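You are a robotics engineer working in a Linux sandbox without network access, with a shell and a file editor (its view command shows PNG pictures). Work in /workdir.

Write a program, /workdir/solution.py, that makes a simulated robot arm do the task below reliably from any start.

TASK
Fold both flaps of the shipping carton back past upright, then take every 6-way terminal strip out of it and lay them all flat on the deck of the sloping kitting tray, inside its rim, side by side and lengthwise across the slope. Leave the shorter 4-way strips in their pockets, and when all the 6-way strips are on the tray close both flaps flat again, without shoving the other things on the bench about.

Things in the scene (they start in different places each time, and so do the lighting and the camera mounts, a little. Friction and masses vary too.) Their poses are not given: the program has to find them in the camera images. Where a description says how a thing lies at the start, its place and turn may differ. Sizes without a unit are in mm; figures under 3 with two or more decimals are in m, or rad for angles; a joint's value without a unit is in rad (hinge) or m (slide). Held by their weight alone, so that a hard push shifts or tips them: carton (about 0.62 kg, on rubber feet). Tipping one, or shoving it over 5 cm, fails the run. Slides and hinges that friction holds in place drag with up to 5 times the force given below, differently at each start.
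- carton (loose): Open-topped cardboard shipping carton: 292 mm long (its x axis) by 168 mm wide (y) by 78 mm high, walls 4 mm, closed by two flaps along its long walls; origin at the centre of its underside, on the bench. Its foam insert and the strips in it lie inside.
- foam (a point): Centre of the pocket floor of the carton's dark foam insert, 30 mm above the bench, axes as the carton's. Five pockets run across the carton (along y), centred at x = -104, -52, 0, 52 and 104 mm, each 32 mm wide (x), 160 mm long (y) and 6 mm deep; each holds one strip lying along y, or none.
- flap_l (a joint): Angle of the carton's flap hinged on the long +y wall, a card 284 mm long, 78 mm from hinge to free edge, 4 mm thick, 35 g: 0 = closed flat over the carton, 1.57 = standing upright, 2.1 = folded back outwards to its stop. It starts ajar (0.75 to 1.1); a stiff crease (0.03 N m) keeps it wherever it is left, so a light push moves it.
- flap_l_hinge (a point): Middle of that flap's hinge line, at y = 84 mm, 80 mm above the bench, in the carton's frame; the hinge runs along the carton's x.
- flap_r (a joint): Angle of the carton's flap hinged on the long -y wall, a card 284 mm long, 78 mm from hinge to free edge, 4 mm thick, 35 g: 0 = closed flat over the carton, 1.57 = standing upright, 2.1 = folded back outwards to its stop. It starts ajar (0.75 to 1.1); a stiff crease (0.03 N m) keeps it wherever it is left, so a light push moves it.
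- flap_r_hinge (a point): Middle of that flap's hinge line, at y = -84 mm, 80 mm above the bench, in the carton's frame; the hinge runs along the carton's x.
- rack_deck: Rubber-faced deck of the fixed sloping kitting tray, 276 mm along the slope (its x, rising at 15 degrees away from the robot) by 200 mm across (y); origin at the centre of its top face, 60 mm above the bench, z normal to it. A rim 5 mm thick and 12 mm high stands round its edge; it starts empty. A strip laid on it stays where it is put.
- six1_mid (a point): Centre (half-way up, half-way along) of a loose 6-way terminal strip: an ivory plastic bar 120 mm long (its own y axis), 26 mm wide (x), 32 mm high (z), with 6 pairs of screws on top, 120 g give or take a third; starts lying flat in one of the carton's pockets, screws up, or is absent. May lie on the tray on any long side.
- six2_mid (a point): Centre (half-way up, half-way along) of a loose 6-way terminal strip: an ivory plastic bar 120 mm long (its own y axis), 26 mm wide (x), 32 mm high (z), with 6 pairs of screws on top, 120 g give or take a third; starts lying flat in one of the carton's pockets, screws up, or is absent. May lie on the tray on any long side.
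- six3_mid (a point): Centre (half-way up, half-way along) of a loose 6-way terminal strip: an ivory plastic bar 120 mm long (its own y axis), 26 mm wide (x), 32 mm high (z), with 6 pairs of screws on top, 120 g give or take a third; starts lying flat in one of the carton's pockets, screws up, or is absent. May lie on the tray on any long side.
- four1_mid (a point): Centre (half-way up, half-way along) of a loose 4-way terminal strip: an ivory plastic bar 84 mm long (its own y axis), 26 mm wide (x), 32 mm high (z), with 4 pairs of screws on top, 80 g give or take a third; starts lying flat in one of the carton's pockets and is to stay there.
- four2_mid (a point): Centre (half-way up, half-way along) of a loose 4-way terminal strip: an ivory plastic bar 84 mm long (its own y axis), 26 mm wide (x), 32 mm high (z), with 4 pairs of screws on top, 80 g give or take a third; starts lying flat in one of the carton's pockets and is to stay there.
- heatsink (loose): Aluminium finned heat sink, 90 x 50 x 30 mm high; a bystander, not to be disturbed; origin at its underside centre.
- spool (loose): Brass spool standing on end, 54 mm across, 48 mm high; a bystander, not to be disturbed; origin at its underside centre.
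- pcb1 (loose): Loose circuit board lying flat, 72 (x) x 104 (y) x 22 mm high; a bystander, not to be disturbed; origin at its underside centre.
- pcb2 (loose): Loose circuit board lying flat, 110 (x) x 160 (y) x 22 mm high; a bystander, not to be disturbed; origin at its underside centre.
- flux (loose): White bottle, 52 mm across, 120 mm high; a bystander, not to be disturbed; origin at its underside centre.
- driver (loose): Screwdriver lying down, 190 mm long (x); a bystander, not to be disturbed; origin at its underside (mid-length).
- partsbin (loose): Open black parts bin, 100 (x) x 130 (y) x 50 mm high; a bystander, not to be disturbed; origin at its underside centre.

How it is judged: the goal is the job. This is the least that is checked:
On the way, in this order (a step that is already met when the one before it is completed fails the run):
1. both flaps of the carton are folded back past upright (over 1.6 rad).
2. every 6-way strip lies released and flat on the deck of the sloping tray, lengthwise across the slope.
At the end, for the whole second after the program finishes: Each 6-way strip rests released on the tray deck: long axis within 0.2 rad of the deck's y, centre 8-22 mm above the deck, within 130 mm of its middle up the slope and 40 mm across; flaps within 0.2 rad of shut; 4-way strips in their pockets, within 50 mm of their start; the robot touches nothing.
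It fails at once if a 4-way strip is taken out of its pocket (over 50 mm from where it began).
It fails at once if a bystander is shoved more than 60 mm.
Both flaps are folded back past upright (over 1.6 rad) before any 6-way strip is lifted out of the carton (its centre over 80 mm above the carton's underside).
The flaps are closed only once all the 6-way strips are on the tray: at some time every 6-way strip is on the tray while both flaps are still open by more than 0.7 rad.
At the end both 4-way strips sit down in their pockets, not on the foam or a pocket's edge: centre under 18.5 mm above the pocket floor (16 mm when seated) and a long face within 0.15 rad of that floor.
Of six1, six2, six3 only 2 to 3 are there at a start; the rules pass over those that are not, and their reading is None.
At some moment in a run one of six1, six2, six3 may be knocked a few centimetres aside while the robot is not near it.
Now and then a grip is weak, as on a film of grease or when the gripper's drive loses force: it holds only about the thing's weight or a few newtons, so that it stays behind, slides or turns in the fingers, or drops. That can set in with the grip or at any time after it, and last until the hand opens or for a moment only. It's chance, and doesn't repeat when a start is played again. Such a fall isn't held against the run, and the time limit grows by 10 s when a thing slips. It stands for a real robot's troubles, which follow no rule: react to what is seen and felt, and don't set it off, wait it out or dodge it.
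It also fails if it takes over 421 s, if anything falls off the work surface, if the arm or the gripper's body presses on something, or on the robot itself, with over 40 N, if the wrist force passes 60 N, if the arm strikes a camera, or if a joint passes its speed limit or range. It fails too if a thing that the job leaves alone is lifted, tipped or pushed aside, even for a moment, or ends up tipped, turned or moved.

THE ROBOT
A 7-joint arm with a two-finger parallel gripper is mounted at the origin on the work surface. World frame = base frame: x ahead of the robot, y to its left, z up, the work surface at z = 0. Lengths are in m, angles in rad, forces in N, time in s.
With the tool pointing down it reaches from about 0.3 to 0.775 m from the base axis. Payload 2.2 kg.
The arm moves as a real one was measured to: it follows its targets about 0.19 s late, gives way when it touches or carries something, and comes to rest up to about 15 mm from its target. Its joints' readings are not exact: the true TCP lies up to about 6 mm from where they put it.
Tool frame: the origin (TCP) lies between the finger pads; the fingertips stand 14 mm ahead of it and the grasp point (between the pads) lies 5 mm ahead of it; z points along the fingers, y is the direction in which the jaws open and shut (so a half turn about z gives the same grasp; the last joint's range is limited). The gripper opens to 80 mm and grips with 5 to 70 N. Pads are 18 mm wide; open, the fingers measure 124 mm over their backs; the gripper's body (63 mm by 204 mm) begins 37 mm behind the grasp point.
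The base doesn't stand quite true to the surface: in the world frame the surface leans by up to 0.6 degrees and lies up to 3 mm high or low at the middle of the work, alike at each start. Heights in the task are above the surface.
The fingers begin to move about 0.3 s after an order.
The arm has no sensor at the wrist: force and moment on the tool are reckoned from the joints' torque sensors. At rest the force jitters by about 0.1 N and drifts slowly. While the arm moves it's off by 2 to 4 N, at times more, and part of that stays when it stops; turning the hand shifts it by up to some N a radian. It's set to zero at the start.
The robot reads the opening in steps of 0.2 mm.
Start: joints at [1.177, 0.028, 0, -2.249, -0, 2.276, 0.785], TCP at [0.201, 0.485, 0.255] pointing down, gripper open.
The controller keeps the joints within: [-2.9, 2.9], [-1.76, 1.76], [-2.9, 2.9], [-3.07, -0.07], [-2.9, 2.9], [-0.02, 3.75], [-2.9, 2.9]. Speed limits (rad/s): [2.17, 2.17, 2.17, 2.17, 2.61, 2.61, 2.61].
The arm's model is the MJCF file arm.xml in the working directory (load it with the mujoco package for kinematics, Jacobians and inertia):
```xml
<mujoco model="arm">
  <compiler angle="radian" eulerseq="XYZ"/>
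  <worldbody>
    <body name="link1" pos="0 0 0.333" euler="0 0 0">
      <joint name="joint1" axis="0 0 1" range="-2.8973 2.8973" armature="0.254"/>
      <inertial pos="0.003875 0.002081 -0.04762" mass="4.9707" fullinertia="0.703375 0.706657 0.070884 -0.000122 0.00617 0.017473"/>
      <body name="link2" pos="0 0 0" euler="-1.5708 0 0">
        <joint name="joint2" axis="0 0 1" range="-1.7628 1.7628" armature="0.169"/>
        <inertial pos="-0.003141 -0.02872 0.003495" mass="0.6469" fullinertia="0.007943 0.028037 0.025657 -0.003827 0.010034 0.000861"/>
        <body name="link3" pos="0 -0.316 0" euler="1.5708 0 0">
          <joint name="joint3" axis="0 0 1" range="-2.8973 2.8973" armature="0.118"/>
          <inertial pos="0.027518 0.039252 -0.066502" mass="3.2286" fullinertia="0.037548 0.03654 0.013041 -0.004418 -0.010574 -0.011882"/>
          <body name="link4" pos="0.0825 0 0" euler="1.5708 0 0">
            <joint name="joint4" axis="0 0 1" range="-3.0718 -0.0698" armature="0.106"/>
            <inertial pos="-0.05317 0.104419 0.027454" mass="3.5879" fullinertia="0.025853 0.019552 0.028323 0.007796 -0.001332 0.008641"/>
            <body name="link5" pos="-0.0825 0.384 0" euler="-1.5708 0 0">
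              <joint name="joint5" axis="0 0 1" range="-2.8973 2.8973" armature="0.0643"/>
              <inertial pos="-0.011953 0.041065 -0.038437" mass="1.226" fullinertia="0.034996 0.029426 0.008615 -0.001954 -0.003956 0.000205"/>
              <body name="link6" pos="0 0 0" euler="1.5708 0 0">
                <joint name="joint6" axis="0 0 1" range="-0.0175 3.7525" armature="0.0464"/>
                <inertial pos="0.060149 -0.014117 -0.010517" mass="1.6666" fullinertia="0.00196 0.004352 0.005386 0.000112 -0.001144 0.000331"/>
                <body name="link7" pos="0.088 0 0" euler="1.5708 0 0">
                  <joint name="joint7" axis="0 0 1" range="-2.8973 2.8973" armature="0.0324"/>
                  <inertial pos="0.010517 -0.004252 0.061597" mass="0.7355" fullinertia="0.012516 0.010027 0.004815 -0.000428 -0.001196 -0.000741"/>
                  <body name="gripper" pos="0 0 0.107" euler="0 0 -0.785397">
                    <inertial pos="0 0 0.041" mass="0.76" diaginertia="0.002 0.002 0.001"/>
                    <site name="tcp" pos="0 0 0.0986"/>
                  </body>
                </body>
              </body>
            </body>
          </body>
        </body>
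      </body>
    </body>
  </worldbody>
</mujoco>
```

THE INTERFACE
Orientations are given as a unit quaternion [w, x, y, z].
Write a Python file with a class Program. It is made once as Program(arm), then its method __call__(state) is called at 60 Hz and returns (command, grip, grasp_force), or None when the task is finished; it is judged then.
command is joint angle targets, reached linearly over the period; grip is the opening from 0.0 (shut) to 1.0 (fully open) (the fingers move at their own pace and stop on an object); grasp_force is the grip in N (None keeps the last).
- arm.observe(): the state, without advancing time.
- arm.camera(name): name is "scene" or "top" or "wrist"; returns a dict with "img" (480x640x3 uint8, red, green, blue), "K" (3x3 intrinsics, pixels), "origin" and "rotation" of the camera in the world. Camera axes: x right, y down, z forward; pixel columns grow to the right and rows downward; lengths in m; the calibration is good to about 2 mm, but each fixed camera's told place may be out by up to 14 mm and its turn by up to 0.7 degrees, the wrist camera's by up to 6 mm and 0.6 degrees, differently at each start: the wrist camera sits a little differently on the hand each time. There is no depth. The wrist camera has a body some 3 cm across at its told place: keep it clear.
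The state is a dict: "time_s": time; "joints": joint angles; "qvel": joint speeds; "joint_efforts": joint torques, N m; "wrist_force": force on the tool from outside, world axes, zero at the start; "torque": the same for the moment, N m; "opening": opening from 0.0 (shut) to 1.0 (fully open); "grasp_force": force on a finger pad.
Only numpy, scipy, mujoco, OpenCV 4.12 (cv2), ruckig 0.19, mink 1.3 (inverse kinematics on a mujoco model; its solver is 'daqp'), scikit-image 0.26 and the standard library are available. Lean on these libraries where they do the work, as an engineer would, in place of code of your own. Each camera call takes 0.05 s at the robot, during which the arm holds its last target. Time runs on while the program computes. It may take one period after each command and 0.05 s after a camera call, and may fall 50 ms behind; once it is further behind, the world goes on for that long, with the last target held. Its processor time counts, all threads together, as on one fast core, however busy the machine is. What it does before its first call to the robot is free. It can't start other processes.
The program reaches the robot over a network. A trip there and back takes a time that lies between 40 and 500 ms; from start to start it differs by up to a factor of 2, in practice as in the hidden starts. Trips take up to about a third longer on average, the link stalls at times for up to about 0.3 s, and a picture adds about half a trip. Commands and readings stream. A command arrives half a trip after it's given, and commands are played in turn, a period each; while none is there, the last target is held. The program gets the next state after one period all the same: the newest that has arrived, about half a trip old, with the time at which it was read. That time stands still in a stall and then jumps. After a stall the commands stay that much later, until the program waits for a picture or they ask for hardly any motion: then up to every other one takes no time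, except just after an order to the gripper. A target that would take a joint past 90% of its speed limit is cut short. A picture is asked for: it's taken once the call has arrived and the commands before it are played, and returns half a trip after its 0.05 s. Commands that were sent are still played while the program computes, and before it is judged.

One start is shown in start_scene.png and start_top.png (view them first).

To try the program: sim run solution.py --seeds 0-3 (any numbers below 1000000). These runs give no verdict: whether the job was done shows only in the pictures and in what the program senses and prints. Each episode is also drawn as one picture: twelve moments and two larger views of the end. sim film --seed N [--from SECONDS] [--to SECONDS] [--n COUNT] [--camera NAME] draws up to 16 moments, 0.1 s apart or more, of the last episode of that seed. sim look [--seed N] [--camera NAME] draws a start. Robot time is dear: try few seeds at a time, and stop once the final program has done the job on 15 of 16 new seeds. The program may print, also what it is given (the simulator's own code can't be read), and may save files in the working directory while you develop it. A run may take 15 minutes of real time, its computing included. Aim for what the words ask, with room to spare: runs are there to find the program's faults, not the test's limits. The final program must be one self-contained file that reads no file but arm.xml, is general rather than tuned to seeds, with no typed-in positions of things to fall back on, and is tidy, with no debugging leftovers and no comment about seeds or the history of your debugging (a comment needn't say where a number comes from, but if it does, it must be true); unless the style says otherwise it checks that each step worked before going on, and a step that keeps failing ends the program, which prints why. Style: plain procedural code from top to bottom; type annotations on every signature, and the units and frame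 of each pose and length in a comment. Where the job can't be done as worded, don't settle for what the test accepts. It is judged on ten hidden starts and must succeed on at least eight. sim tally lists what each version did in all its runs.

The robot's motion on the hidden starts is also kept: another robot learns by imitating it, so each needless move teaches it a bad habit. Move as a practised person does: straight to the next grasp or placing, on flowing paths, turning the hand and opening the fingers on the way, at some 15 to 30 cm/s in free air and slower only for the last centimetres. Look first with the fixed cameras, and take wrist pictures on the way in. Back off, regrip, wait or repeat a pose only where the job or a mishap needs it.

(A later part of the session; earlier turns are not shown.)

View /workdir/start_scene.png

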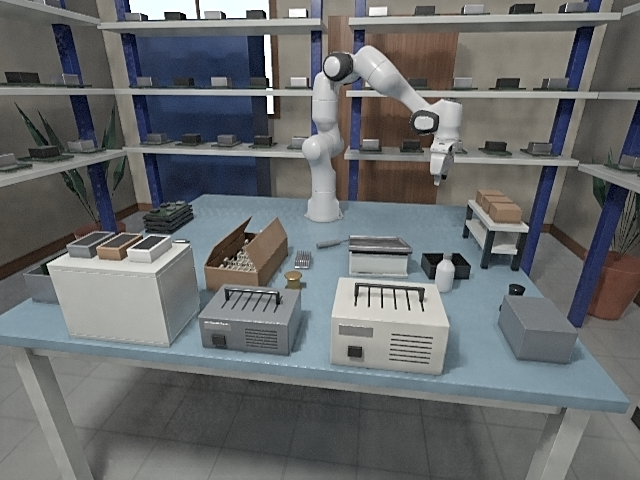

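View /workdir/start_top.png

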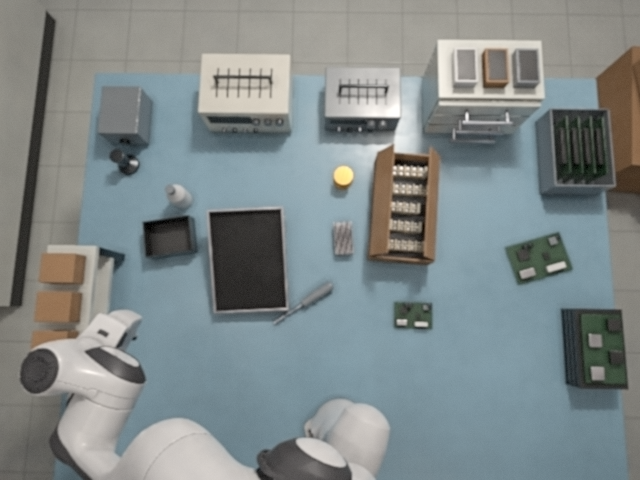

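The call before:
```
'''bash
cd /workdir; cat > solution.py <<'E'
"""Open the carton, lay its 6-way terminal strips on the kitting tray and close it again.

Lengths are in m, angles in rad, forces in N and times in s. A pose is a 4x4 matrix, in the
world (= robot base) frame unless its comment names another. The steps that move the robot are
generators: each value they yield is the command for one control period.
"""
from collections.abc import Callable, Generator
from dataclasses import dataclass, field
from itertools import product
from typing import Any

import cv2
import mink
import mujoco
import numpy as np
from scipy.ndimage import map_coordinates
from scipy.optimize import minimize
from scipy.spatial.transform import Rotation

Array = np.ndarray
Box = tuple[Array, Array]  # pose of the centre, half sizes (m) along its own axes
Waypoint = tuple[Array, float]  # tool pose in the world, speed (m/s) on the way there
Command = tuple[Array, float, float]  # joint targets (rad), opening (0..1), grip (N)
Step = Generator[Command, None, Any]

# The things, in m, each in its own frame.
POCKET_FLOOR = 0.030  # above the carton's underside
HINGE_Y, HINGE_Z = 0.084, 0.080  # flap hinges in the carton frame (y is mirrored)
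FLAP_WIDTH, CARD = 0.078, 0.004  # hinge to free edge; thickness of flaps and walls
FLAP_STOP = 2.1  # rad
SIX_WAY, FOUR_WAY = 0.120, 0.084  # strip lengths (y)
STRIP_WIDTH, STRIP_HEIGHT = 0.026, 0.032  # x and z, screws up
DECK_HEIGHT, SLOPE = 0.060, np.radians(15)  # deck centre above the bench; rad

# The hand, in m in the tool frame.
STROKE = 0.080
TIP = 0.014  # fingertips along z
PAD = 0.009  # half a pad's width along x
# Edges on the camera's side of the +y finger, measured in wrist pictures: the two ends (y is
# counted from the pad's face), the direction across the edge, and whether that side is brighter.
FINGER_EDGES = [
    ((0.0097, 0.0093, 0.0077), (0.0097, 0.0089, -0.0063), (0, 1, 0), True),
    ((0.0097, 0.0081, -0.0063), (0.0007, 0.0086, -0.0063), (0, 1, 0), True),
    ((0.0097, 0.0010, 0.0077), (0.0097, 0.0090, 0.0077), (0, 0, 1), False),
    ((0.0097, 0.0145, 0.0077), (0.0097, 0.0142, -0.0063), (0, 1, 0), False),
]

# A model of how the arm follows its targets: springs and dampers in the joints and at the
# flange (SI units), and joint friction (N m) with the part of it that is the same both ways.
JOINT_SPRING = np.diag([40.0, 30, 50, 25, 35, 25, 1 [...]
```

View /workdir/m.png

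```text
3 [ 0.511  0.237  0.003 -0.102  1.89   2.052] 0.9343434343434344
    fit 0.12 [0.026 0.12  0.032] 0.97 [-1.237  3.755 16.361]
0.028543949127197266
0.12 [-104.659    8.231   46.361] [0.006 1.    0.   ]
4 [ 0.513  0.239  0.004 -0.104  1.89   2.068] 1.0
    fit 0.12 [0.026 0.12  0.032] 0.98 [-3.425  4.741 16.872]
    fit 0.12 [0.026 0.12  0.032] 0.82 [-0.293  4.535 16.185]
    fit 0.12 [0.026 0.12  0.032] 0.75 [ 0.515  7.474 16.329]
    fit 0.084 [0.026 0.084 0.032] 0.93 [ 2.961  3.079 15.994]
    fit 0.084 [0.026 0.084 0.032] 0.83 [-0.488  4.404 16.109]
0.05201005935668945
0.12 [-104.441    9.306   46.872] [ 0.004  1.    -0.   ]
0.12 [-51.412  11.784  46.185] [-0.011  1.    -0.001]
0.12 [  0.705 -20.128  46.329] [-0.015  1.     0.   ]
0.084 [52.248  2.345 46.109] [-0.01  1.   -0.  ]
0.084 [103.924  -1.436  45.994] [-0.006  1.    -0.   ]
5 [ 0.513  0.238  0.002 -0.1    1.934  2.068] 1.0
    fit 0.12 [0.026 0.12  0.032] 0.89 [-5.321  2.855 16.563]
0.0261538028717041
0.12 [-53.799  10.622  46.563] [ 0.005  1.    -0.   ]
9 [ 0.513  0.238  0.003 -0.103  1.88   2.065] 1.0
    fit 0.12 [0.026 0.12  0.032] 0.79 [-3.218  2.038 16.154]
0.027176856994628906
0.12 [-52.049  12.01   46.154] [ 0.007  1.    -0.   ]
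Traceback (most recent call last):
  File "/workdir/t8.py", line 11, in <module>
    sc.carton[4:]=2
    ^^^^^^^^^
AttributeError: 'NoneType' object has no attribute 'carton'
```

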